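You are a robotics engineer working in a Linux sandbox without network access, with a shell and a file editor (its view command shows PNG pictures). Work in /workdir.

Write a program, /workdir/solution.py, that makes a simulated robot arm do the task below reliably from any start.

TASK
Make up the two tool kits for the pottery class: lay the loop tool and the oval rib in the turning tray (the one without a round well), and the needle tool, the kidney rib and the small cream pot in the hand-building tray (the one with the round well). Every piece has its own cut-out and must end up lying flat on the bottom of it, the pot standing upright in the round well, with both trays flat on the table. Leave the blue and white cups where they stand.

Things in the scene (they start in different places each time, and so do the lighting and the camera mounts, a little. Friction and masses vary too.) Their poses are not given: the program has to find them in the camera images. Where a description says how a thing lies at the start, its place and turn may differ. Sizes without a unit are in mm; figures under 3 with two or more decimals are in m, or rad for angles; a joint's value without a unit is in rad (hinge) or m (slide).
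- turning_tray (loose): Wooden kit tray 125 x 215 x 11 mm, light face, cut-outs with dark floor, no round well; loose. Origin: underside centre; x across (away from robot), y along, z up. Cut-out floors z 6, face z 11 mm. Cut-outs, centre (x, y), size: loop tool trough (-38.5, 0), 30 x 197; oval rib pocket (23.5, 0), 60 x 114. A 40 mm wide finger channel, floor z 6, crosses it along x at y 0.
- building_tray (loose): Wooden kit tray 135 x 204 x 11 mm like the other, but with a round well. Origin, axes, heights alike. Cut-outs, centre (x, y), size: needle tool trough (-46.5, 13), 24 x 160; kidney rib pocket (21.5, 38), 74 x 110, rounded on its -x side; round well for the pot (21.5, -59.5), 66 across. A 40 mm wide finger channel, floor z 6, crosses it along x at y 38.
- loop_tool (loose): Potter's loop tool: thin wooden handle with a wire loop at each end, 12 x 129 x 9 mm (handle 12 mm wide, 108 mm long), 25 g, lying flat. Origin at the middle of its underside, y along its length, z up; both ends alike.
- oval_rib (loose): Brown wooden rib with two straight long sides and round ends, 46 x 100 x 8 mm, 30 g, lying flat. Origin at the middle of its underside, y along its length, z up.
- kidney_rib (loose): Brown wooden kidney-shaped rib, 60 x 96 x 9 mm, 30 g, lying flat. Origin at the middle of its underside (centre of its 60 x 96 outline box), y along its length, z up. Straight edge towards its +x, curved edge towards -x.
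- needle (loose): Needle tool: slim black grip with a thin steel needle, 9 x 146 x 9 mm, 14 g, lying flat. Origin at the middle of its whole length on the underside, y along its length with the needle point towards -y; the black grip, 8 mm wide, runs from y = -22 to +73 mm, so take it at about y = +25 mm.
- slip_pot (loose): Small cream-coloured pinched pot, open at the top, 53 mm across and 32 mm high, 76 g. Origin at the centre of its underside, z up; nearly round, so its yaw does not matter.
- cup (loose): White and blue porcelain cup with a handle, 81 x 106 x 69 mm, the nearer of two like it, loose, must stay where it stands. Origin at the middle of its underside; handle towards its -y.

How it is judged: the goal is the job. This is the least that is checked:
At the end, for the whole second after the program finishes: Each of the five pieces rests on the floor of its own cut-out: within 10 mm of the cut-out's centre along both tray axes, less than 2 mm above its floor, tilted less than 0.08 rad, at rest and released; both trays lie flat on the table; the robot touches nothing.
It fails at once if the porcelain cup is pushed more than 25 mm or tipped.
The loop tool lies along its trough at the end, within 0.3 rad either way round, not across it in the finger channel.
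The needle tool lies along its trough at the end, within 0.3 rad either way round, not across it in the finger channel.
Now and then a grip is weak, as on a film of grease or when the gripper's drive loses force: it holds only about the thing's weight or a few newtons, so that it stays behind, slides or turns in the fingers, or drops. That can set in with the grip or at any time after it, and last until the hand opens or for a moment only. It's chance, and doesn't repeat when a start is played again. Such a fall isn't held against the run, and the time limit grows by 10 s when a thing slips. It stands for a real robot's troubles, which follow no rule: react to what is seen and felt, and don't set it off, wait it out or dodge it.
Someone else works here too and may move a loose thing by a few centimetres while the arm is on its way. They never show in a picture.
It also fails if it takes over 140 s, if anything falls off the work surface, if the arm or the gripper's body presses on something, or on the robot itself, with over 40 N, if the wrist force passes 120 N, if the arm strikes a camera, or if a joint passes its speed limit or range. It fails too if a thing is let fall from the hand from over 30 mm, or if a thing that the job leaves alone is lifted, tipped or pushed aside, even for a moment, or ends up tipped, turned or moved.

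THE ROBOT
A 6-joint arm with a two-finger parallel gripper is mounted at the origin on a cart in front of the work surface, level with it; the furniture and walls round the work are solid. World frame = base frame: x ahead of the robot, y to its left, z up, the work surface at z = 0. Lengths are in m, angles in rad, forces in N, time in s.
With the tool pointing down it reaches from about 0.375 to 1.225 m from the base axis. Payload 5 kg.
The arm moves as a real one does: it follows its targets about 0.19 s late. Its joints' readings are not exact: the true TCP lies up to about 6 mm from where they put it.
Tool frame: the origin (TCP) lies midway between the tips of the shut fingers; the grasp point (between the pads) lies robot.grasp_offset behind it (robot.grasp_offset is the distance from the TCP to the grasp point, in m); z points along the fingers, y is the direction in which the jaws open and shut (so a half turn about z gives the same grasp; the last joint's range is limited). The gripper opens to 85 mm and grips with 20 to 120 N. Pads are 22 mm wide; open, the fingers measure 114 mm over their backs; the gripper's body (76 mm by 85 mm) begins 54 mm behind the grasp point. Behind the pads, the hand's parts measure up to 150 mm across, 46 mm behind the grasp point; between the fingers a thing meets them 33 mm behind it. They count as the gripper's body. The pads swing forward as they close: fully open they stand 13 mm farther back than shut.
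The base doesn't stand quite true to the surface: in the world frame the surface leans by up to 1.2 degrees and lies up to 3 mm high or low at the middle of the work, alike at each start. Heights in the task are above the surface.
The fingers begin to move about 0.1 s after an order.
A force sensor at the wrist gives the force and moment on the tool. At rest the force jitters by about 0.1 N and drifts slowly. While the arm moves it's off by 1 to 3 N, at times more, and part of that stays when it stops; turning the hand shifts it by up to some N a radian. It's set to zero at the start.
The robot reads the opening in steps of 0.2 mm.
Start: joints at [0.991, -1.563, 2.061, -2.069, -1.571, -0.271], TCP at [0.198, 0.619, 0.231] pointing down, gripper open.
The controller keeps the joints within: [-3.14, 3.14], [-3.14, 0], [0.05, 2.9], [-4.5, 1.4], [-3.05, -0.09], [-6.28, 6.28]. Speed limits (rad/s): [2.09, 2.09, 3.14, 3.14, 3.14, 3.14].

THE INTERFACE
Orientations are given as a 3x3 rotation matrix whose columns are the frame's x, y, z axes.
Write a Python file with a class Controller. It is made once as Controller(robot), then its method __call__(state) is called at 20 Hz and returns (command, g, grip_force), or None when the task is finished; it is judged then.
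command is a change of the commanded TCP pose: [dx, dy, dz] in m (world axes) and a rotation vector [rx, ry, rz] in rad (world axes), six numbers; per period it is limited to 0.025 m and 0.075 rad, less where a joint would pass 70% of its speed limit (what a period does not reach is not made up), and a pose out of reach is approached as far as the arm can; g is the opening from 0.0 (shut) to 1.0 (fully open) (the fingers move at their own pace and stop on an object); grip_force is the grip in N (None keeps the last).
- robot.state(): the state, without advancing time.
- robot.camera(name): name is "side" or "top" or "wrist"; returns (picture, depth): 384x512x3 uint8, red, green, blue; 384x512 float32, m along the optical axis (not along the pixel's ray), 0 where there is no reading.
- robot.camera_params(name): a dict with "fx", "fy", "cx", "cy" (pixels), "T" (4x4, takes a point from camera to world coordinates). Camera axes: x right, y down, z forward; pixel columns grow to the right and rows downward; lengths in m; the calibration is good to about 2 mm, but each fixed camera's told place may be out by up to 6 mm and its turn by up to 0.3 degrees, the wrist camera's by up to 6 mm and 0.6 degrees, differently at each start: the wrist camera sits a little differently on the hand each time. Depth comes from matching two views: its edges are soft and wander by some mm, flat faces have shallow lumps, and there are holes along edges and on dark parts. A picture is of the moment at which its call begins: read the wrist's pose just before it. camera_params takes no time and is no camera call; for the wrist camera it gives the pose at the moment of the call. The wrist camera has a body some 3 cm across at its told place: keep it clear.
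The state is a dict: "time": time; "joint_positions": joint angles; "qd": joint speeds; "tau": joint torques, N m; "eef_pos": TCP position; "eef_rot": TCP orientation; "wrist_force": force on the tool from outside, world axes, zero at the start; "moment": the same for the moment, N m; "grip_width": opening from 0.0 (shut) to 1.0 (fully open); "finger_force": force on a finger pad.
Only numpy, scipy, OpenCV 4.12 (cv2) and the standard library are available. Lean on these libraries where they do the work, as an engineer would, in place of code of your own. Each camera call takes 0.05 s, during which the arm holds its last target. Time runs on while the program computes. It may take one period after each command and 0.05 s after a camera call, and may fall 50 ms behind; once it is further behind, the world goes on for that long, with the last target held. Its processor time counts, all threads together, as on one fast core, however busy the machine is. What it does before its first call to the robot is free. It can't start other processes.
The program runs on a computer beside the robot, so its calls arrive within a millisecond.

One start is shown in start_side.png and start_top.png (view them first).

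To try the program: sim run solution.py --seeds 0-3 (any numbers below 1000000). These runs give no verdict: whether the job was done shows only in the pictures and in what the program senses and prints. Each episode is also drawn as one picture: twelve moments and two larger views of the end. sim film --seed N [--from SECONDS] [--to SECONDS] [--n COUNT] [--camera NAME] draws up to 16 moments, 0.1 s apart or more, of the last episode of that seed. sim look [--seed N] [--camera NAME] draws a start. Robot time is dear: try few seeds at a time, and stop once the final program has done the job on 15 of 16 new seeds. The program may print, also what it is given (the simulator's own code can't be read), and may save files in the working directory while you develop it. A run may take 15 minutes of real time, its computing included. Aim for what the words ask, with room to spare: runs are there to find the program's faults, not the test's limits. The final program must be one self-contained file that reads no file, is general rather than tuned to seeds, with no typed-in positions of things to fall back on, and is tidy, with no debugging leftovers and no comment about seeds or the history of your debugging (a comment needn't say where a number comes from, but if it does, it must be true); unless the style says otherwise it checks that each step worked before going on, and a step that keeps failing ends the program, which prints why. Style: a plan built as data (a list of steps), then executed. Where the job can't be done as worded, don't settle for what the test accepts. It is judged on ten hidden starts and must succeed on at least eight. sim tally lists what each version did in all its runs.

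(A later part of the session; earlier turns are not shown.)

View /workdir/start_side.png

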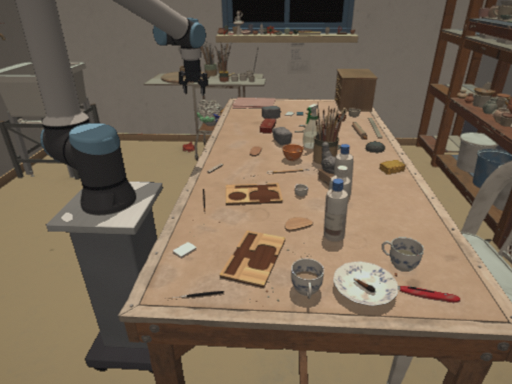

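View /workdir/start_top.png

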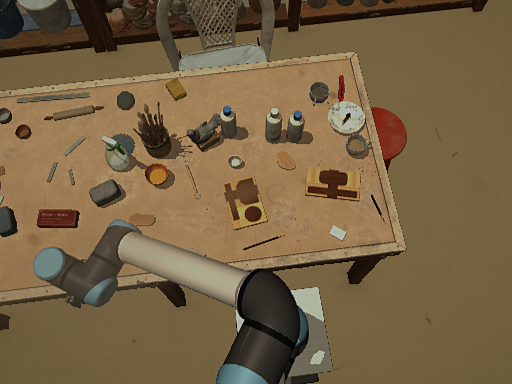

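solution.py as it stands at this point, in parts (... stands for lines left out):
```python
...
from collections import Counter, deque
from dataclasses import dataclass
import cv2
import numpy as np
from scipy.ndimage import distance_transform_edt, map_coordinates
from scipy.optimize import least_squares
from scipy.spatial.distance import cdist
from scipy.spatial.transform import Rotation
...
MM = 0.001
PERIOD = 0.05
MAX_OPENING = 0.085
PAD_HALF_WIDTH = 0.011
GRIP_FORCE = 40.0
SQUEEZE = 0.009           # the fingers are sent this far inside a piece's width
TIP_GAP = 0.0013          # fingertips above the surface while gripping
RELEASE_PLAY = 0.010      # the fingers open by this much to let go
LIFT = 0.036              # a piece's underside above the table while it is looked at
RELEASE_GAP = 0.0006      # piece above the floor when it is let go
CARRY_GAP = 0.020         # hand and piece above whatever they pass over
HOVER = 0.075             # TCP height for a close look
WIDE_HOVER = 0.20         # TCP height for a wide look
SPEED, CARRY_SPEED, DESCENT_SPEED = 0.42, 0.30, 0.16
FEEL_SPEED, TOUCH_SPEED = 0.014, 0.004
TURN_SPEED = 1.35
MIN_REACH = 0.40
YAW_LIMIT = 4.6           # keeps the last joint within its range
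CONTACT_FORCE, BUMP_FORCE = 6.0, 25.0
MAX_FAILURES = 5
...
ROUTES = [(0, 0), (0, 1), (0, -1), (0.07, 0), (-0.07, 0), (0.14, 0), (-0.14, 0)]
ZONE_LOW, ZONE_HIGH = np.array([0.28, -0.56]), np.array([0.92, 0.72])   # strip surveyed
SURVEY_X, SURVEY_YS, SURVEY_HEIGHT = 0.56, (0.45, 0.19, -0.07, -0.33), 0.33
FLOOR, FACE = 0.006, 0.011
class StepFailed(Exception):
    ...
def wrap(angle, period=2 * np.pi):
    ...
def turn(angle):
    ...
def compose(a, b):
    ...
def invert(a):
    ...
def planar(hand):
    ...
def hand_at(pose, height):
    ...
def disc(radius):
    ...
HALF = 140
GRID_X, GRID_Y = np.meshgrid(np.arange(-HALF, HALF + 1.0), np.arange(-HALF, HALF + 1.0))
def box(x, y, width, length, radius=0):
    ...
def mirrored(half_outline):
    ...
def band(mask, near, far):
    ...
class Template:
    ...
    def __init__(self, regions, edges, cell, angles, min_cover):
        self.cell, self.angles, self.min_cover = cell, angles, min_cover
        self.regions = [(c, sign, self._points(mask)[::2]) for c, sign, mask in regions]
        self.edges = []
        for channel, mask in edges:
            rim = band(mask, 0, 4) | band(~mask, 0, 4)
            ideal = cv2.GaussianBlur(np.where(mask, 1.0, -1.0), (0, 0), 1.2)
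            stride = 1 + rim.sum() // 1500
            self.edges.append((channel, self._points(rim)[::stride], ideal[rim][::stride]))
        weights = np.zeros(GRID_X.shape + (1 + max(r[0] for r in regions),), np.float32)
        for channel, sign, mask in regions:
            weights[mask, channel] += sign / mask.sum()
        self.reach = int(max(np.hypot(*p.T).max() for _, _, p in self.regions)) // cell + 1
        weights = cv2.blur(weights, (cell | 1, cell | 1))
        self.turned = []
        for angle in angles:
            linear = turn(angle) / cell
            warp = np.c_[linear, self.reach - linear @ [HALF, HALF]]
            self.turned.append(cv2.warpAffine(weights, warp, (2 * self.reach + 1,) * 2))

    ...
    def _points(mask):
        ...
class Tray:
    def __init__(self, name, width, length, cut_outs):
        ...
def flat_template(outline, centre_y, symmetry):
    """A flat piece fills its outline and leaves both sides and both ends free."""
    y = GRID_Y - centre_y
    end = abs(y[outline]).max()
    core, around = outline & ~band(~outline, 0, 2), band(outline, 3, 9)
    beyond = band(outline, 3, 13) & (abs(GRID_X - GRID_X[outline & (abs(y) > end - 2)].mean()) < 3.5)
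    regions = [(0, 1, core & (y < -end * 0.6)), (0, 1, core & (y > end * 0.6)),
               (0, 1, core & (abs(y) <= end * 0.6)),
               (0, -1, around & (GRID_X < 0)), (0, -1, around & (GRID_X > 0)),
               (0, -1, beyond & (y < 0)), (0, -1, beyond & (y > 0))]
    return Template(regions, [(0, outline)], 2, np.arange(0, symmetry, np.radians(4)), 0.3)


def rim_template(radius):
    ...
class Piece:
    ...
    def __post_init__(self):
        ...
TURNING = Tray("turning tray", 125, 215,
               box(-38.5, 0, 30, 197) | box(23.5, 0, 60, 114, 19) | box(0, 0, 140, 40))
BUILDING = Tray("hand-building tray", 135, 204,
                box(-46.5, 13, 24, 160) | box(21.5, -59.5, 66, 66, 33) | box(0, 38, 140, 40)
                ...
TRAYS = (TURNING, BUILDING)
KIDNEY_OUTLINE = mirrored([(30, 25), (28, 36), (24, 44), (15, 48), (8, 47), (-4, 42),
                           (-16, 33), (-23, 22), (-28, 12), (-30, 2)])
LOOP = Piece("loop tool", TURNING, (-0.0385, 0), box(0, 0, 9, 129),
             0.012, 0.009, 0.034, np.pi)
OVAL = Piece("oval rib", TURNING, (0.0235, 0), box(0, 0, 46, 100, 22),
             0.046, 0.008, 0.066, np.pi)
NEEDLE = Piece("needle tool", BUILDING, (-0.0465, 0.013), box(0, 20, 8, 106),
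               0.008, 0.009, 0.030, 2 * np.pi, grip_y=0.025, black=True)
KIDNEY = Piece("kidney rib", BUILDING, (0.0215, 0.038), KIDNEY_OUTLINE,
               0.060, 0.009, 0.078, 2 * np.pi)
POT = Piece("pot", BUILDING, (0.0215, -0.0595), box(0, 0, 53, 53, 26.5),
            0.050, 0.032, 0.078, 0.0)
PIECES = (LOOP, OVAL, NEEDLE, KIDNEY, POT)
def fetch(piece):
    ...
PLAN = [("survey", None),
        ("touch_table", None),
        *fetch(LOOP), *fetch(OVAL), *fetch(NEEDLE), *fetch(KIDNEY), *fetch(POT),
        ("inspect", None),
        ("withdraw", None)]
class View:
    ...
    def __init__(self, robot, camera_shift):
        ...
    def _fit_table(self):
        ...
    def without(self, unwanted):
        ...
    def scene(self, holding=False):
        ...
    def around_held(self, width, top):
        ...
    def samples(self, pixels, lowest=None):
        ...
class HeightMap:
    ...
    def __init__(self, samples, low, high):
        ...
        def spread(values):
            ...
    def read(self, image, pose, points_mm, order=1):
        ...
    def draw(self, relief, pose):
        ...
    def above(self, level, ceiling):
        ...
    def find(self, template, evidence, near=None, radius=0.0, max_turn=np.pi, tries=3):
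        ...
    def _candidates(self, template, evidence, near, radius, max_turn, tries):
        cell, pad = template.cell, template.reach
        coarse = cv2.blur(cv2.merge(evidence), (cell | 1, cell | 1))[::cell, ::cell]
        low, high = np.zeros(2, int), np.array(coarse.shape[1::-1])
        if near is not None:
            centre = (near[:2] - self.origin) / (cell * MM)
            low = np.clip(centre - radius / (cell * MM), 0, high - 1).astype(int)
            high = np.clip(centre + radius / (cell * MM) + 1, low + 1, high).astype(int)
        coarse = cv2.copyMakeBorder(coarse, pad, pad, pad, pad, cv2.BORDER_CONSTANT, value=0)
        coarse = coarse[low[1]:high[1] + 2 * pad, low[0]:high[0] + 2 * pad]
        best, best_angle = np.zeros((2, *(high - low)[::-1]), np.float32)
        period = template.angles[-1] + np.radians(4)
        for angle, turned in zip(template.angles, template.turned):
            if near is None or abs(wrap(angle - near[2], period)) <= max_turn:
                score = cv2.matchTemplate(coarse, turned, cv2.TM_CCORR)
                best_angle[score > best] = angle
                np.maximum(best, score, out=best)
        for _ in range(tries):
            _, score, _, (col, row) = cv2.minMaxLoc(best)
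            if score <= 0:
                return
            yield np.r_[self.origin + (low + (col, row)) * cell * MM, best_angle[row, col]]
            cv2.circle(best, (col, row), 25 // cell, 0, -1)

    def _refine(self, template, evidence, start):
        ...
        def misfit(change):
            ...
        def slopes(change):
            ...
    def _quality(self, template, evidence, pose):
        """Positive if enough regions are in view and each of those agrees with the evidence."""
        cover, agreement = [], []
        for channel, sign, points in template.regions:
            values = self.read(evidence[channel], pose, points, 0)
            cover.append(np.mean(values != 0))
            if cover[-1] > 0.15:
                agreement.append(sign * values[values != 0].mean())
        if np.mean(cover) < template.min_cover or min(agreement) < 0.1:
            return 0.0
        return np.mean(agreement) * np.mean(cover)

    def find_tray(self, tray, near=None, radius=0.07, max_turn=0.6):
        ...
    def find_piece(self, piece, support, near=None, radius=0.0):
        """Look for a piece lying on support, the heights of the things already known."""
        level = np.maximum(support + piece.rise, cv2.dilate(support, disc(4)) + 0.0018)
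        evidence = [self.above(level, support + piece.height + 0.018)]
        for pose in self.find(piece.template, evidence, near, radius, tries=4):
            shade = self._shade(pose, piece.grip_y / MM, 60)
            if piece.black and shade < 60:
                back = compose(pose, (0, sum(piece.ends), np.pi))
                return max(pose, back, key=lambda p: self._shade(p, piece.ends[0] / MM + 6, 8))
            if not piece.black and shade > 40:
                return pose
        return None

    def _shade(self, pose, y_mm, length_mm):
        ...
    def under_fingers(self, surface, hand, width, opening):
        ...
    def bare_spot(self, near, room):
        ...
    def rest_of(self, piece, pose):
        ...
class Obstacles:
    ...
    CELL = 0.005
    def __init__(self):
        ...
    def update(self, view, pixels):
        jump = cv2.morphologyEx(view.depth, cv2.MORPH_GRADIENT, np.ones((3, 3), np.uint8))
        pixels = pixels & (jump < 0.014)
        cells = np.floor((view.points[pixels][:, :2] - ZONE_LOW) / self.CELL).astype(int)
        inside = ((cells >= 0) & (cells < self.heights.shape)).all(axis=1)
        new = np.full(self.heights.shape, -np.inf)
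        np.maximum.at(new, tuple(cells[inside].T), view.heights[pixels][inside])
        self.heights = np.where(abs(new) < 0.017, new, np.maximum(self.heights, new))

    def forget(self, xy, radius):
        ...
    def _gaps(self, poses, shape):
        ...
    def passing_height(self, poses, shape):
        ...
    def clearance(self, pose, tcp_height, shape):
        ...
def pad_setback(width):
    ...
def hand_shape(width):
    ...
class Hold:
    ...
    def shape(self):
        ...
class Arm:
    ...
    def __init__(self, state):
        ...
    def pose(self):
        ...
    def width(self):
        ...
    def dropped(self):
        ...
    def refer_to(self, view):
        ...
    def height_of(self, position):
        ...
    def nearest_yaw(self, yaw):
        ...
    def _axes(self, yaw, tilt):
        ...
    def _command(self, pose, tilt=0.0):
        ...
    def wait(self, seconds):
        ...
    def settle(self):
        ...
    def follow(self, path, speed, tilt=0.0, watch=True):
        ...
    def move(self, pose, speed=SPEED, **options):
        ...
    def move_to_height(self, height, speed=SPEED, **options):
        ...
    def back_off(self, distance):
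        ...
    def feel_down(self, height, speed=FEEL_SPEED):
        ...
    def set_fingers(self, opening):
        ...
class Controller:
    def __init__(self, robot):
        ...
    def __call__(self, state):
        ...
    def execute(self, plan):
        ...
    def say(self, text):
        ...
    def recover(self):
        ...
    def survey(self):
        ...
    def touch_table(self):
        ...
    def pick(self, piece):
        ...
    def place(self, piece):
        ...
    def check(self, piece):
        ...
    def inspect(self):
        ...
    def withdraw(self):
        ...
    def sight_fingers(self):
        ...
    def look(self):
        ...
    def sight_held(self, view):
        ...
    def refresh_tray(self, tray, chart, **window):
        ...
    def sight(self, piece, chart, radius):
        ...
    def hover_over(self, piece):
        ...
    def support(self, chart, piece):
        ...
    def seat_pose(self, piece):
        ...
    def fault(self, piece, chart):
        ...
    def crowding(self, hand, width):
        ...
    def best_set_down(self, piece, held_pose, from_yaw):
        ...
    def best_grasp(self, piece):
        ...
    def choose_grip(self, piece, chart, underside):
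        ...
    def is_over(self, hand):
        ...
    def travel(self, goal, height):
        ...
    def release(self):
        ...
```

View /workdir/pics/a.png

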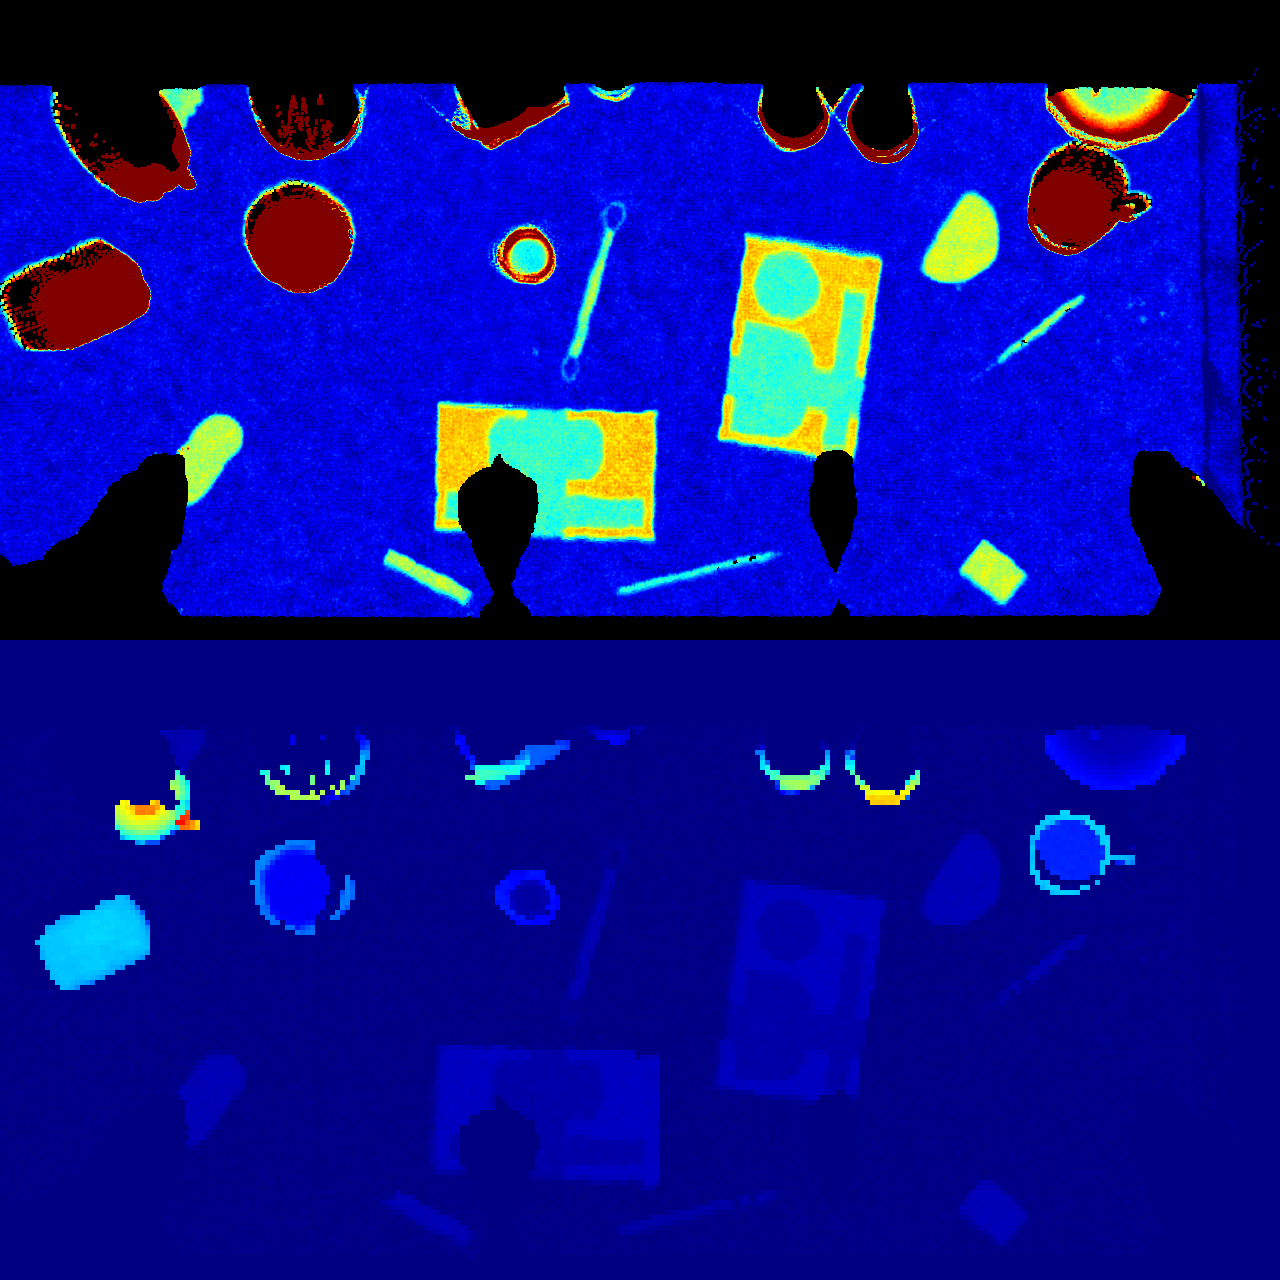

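```bash
cd /workdir; cat > dev/ed.py <<'E'
class Ed:
    def __enter__(s): s.s=open('/workdir/solution.py').read(); return s
    def __call__(s,a,b):
        assert s.s.count(a)==1,(s.s.count(a),a)
        s.s=s.s.replace(a,b)
    def __exit__(s,t,*a):
        if t is None: open('/workdir/solution.py','w').write(s.s)
E
cd dev; python3 - <<'E'
from ed import Ed
with Ed() as r:
    r('''    regions = [(0, 1, core & (y < -end * 0.6)), (0, 1, core & (y > end * 0.6)),
               (0, 1, core & (abs(y) <= end * 0.6)),
               (0, -1, around & (GRID_X < 0)), (0, -1, around & (GRID_X > 0)),
               (0, -1, beyond & (y < 0)), (0, -1, beyond & (y > 0))]
''','''    regions = [(0, -1, beyond & (y < 0)), (0, -1, beyond & (y > 0))]
    for third in (y < -end / 2, abs(y) <= end / 2, y > end / 2):
        regions += [(0, 1, core & third),
                    (0, -1, around & third & (GRID_X < 0)), (0, -1, around & third & (GRID_X > 0))]
''')
    r('''            weights[mask, channel] += sign / mask.sum()
''','''            weights[mask, channel] += sign / mask.sum() / sum(r[1] == sign for r in regions)
''')
    r('jump < 0.014','jump < 0.03')
    r('min(agreement) < 0.1','min(agreement) < 0.2')
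    r('''        level = np.maximum(support + piece.rise, cv2.dilate(support, disc(4)) + 0.0018)
        evidence = [self.above(level, support + piece.height + 0.018)]
''','''        rise = piece.rise * (0.7 if piece.round and near is None else 1)   # blurred from afar
        level = np.maximum(support + rise, cv2.dilate(support, disc(4)) + 0.0018)
        evidence = [self.above(level, support + piece.height + 0.018)]
''')
E
cd ..; cat >> dev/off1.py <<'E'
E
sed -i 's/^sm=\[\]/sm=[]\noq=S.HeightMap._quality\ndef q(s,t,e,p):\n    r=oq(s,t,e,p);a=[(round(float(np.mean(v!=0)),1),round(float(g*v[v!=0].mean()),2) if (v!=0).any() else None) for c,g,pt in t.regions for v in [s.read(e[c],p,pt,0)]];print("   ",p,round(r,2),[x[1] for x in a]);return r\nS.HeightMap._quality=q/' dev/off1.py; python3 dev/off1.py
```

```text
import 0.3591127395629883
0.05417299270629883 [-0.0112  0.007   0.0041]
0.03887295722961426 [-0.0111 -0.0008  0.0068]
0.03117227554321289 [-0.0151 -0.0055  0.0075]
map 0.07187628746032715
    [0.4473 0.174  6.2468] 0.8 [0.99, 0.95, 1.0, 0.87]
    [0.4858 0.173  3.1068] 0.0 [0.68, 0.92, 0.07, 0.54]
turning tray [0.4473 0.174  6.2468] 0.5274636745452881
    [ 0.5715 -0.0805  1.432 ] 0.93 [0.93, 0.93, 1.0, 0.95]
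    [ 0.5584 -0.0785  1.4357] 0.53 [0.4, 0.55, 0.69, 0.58]
hand-building tray [ 0.5715 -0.0805  1.432 ] 0.5210049152374268
    [0.626  0.1276 1.2924] 0.99 [1.0, 1.0, 0.97, 1.0, 1.0, 1.0, 1.0, 1.0, 0.98, 1.0, 1.0]
    [0.6144 0.131  1.2965] 0.0 [-0.73, 1.0, 0.96, 0.82, 0.89, 0.99, 1.0, 1.0, 0.39, 1.0, 1.0]
    [0.3525 0.3047 2.6671] 0.0 [1.0, 1.0, -1.0, 1.0, 1.0, 0.94, 1.0, -0.06, 0.94, 1.0, 0.34]
    [0.6344 0.1252 1.2945] 0.0 [1.0, -0.25, 0.59, 1.0, 1.0, 1.0, 1.0, 1.0, 0.98, 0.86, 0.77]
loop tool [0.626  0.1276 1.2924] 0.12108397483825684
    [ 0.6778 -0.2411  1.0333] 0.0 [1.0, 1.0, 0.94, 0.98, 0.99, 1.0, -0.73, 1.0, 0.79, 1.0, 1.0]
    [0.4606 0.5171 0.9088] 0.69 [1.0, None, 1.0, 1.0, 1.0, 0.99, 1.0, 1.0, 1.0, 1.0, None]
    [ 0.8013 -0.3678  2.3631] 0.0 [None, 1.0, 0.99, None, 1.0, 0.99, -0.98, 0.62, 0.74, -0.39, 0.12]
    [ 0.3624 -0.2606  2.4265] 0.0 [1.0, 1.0, -1.0, 1.0, 1.0, 0.18, 1.0, 1.0, 0.89, 1.0, 0.86]
oval rib [0.4606 0.5171 0.9088] 0.12273383140563965
    [0.634  0.1255 1.2978] 0.0 [-0.83, 1.0, 0.98, 0.84, 0.87, 1.0, 1.0, 1.0, 0.97, 1.0, 1.0]
    [0.5955 0.1363 4.4396] 0.0 [1.0, -0.81, 0.96, 1.0, 1.0, 1.0, 1.0, 1.0, 0.99, 0.89, 0.82]
    [0.6573 0.1187 1.2867] 0.0 [1.0, -0.85, 0.96, 1.0, 1.0, 1.0, 1.0, 1.0, 0.99, 0.74, 0.86]
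    [0.3575 0.3144 2.6681] 0.0 [1.0, 1.0, 0.04, 1.0, 0.67, 1.0, 1.0, -0.13, 0.99, 1.0, 0.35]
needle tool None 0.19713878631591797
    [ 0.675  -0.2476  1.0228] 1.0 [1.0, 1.0, 1.0, 1.0, 1.0, 1.0, 1.0, 1.0, 1.0, 1.0, 1.0]
    [0.467  0.5218 4.0976] 0.68 [None, 1.0, 1.0, None, 0.99, 0.64, 1.0, 1.0, 0.9, 1.0, 1.0]
    [0.6561 0.4141 0.212 ] 0.0 [0.75, 0.99, 1.0, 1.0, -0.02, 1.0, 1.0, -1.0, 0.99, 1.0, 0.21]
    [ 0.6861 -0.2304  4.1482] 0.0 [1.0, 1.0, 0.79, 0.98, 0.58, 0.42, 1.0, -1.0, 0.77, 0.97, 0.67]
kidney rib [ 0.675  -0.2476  1.0228] 0.2021942138671875
    [0.6634 0.1921 0.    ] 0.92 [0.75, 1.0, 1.0]
    [ 0.8143 -0.3693  0.    ] 0.0 [0.04, 0.84, 0.36]
    [ 0.8192 -0.4126  0.    ] 0.0 [-0.3, 1.0, -0.41]
    [ 0.7947 -0.0799  0.    ] 0.0 [0.64, None, 0.81]
pot [0.6634 0.1921 0.    ] 0.04132890701293945
Traceback (most recent call last):
  File "/workdir/dev/off1.py", line 30, in <module>
    else: print(v[0],c.sight(th,ch,.06),c.poses[th],np.array(ch.rest_of(th,c.poses[th])),ch.found.values(),time.time()-t1)
                     ~~~~~~~^^^^^^^^^^^
  File "/workdir/solution.py", line 901, in sight
    near = np.linalg.norm(self.poses[tray][:2] - self.poses[piece][:2]) < 0.14 + radius
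                                                 ~~~~~~~~~~~~~~~~~^^^^
TypeError: 'NoneType' object is not subscriptable
```

```bash
cd /workdir/dev; python3 - <<'E'
from ed import Ed
with Ed() as r:
    r('''            yield np.r_[self.origin + (low + (col, row)) * cell * MM, best_angle[row, col]]
            cv2.circle(best, (col, row), 25 // cell, 0, -1)
''','''            angle = best_angle[row, col]
            yield np.r_[self.origin + (low + (col, row)) * cell * MM, angle]
            along = (turn(angle)[:, 1] * pad).astype(int)
            cv2.line(best, (col, row) - along, (col, row) + along, 0, 30 // cell)
''')
    r('''piece.rise * (0.7 if piece.round and near is None else 1)   # blurred from afar''','''piece.rise * (0.75 if near is None else 1)   # thin things show lower from afar''')
    r('near, radius, tries=4)','near, radius, 8 if near is None else 3)'.replace('8 if','tries=8 if'))
E
cd ..; python3 dev/off1.py | grep -v ') *0.0 \|\] 0.0 '
```

```text
import 0.34248876571655273
0.05086874961853027 [-0.0112  0.007   0.0041]
0.0386202335357666 [-0.0111 -0.0008  0.0068]
0.031549692153930664 [-0.0151 -0.0055  0.0075]
map 0.07086396217346191
    [0.4473 0.174  6.2468] 0.8 [0.99, 0.95, 1.0, 0.87]
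turning tray [0.4473 0.174  6.2468] 0.5097842216491699
    [ 0.5715 -0.0805  1.432 ] 0.93 [0.93, 0.93, 1.0, 0.95]
hand-building tray [ 0.5715 -0.0805  1.432 ] 0.5197222232818604
    [0.6259 0.1277 1.2911] 0.99 [0.96, 0.99, 1.0, 0.99, 0.96, 1.0, 1.0, 0.99, 1.0, 1.0, 0.96]
    [0.6559 0.6739 0.4038] 0.43 [1.0, None, 0.88, 0.5, 1.0, 0.93, -1.0, 1.0, 0.58, -1.0, 1.0]
loop tool [0.6259 0.1277 1.2911] 0.14232635498046875
    [0.461  0.5165 0.9262] 0.7 [1.0, None, 1.0, 1.0, 1.0, 1.0, 1.0, 1.0, 1.0, 0.99, None]
oval rib [0.461  0.5165 0.9262] 0.15593981742858887
    [ 0.5788 -0.3053  3.7995] 0.97 [0.99, 1.0, 0.89, 1.0, 1.0, 0.95, 1.0, 1.0, 0.95, 1.0, 1.0]
    [0.8054 0.174  0.5267] 0.66 [1.0, 1.0, 0.59, 1.0, 0.89, 1.0, 1.0, None, 0.69, 1.0, 0.54]
needle tool [ 0.5788 -0.3053  3.7995] 0.21296215057373047
    [ 0.6751 -0.2476  1.021 ] 0.99 [1.0, 1.0, 1.0, 1.0, 0.97, 1.0, 1.0, 1.0, 1.0, 0.98, 1.0]
    [0.467  0.521  4.1043] 0.69 [None, 1.0, 1.0, None, 0.97, 0.68, 1.0, 1.0, 0.93, 1.0, 1.0]
kidney rib [ 0.6751 -0.2476  1.021 ] 0.22345972061157227
    [0.6632 0.1921 0.    ] 0.88 [0.63, 1.0, 1.0]
pot [0.6632 0.1921 0.    ] 0.05472850799560547
    [ 0.6015 -0.3395  0.6464] 0.96 [1.0, 1.0, 0.84, 1.0, 1.0, 1.0, 1.0, 1.0, 0.77, 1.0, 1.0]
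needle True [ 0.5775 -0.3076  3.788 ] [-0.0003  0.0098] dict_values([True]) 0.08589482307434082
    [ 0.5777 -0.3069  3.7959] 0.97 [0.99, 1.0, 0.76, 1.0, 1.0, 1.0, 1.0, 1.0, 0.96, 1.0, 1.0]
needle_low True [ 0.5777 -0.3069  3.7959] [-0.0005  0.0112] dict_values([True]) 0.09239578247070312
    [ 0.5689 -0.0843  1.4267] 0.38 [1.0, 0.99, 1.0, 1.0]
    [ 0.5689 -0.0842  1.4236] 0.38 [1.0, 0.99, 1.0, 1.0]
    [ 0.6761 -0.2514  1.0229] 1.0 [1.0, 1.0, 1.0, 1.0, 1.0, 1.0, 1.0, 1.0, 1.0, 1.0, 1.0]
kidney True [ 0.6761 -0.2514  1.0229] [0.0008 0.0031] dict_values([True, True]) 0.11813879013061523
    [ 0.5697 -0.083   1.4253] 0.26 [1.0, 0.97, 1.0, 1.0]
    [ 0.5695 -0.0832  1.4256] 0.26 [1.0, 0.97, 1.0, 1.0]
    [ 0.6759 -0.2505  1.0156] 1.0 [1.0, 1.0, 1.0, 1.0, 0.99, 1.0, 1.0, 1.0, 1.0, 0.99, 1.0]
    [ 0.6758 -0.2505  1.0158] 1.0 [1.0, 1.0, 1.0, 1.0, 0.99, 1.0, 1.0, 1.0, 1.0, 0.98, 1.0]
kidney_low True [ 0.6759 -0.2505  1.0156] [0.0008 0.0006] dict_values([True, True]) 0.11730504035949707
    [ 0.5709 -0.0837  1.4313] 0.93 [0.97, 0.99, 1.0, 0.76]
    [ 0.5702 -0.0706  1.2291] 0.42 [0.34, 0.54, 0.5, 0.28]
build True [ 0.5709 -0.0837  1.4313] 0.021391630172729492 0.04327845573425293
    [ 0.5702 -0.083   1.4294] 0.79 [0.97, 0.99, 1.0, 0.59]
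    [ 0.5727 -0.0874  1.5264] 0.56 [0.72, 0.79, 0.78, 0.24]
build_low True [ 0.5702 -0.083   1.4294] 0.020598173141479492 0.04377412796020508
    [ 0.448   0.1681 -0.0222] 0.25 [0.99, 0.95, 1.0, 1.0]
    [ 0.4482  0.1678 -0.0256] 0.25 [0.99, 0.92, 1.0, 1.0]
    [0.628  0.1235 1.293 ] 1.0 [1.0, 1.0, 0.99, 1.0, 1.0, 1.0, 1.0, 1.0, 0.99, 1.0, 0.99]
loop True [0.628  0.1235 1.293 ] [0.     0.0032] dict_values([True, True]) 0.09067845344543457
    [0.6274 0.1241 1.2886] 1.0 [1.0, 0.99, 0.99, 1.0, 1.0, 1.0, 1.0, 1.0, 0.99, 0.99, 1.0]
loop_low True [0.6274 0.1241 1.2886] [0.     0.0005] dict_values([False, True]) 0.08397459983825684
    [0.6637 0.1858 0.    ] 0.79 [0.38, 1.0, 1.0]
pot True [0.6637 0.1858 0.    ] [-0.0009  0.055 ] dict_values([True]) 0.01678752899169922
    [0.6642 0.1863 0.    ] 0.77 [0.32, 1.0, 1.0]
pot_low True [0.6642 0.1863 0.    ] [-0.0013  0.104 ] dict_values([True]) 0.013979911804199219
    [ 0.4477  0.1736 -0.0217] 0.88 [1.0, 0.99, 1.0, 0.73]
    [0.4417 0.1729 6.1838] 0.63 [0.76, 0.69, 0.84, 0.39]
turn True [ 0.4477  0.1736 -0.0217] 0.02007889747619629 0.04168367385864258
    [ 0.4476  0.1742 -0.0198] 0.74 [1.0, 0.99, 1.0, 0.61]
    [0.4441 0.1732 6.2133] 0.69 [0.92, 0.92, 0.96, 0.54]
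turn_low True [ 0.4476  0.1742 -0.0198] 0.020201921463012695 0.042009830474853516
    [0.462  0.5142 0.9089] 1.0 [1.0, 1.0, 1.0, 1.0, 1.0, 1.0, 1.0, 1.0, 1.0, 1.0, 1.0]
oval True [0.462  0.5142 0.9089] [0.0014 0.0032] dict_values([True]) 0.0511631965637207
    [0.4622 0.514  0.9006] 1.0 [1.0, 1.0, 1.0, 1.0, 1.0, 1.0, 1.0, 1.0, 1.0, 1.0, 1.0]
oval_low True [0.4622 0.514  0.9006] [0.0013 0.0016] dict_values([True]) 0.05081939697265625
```

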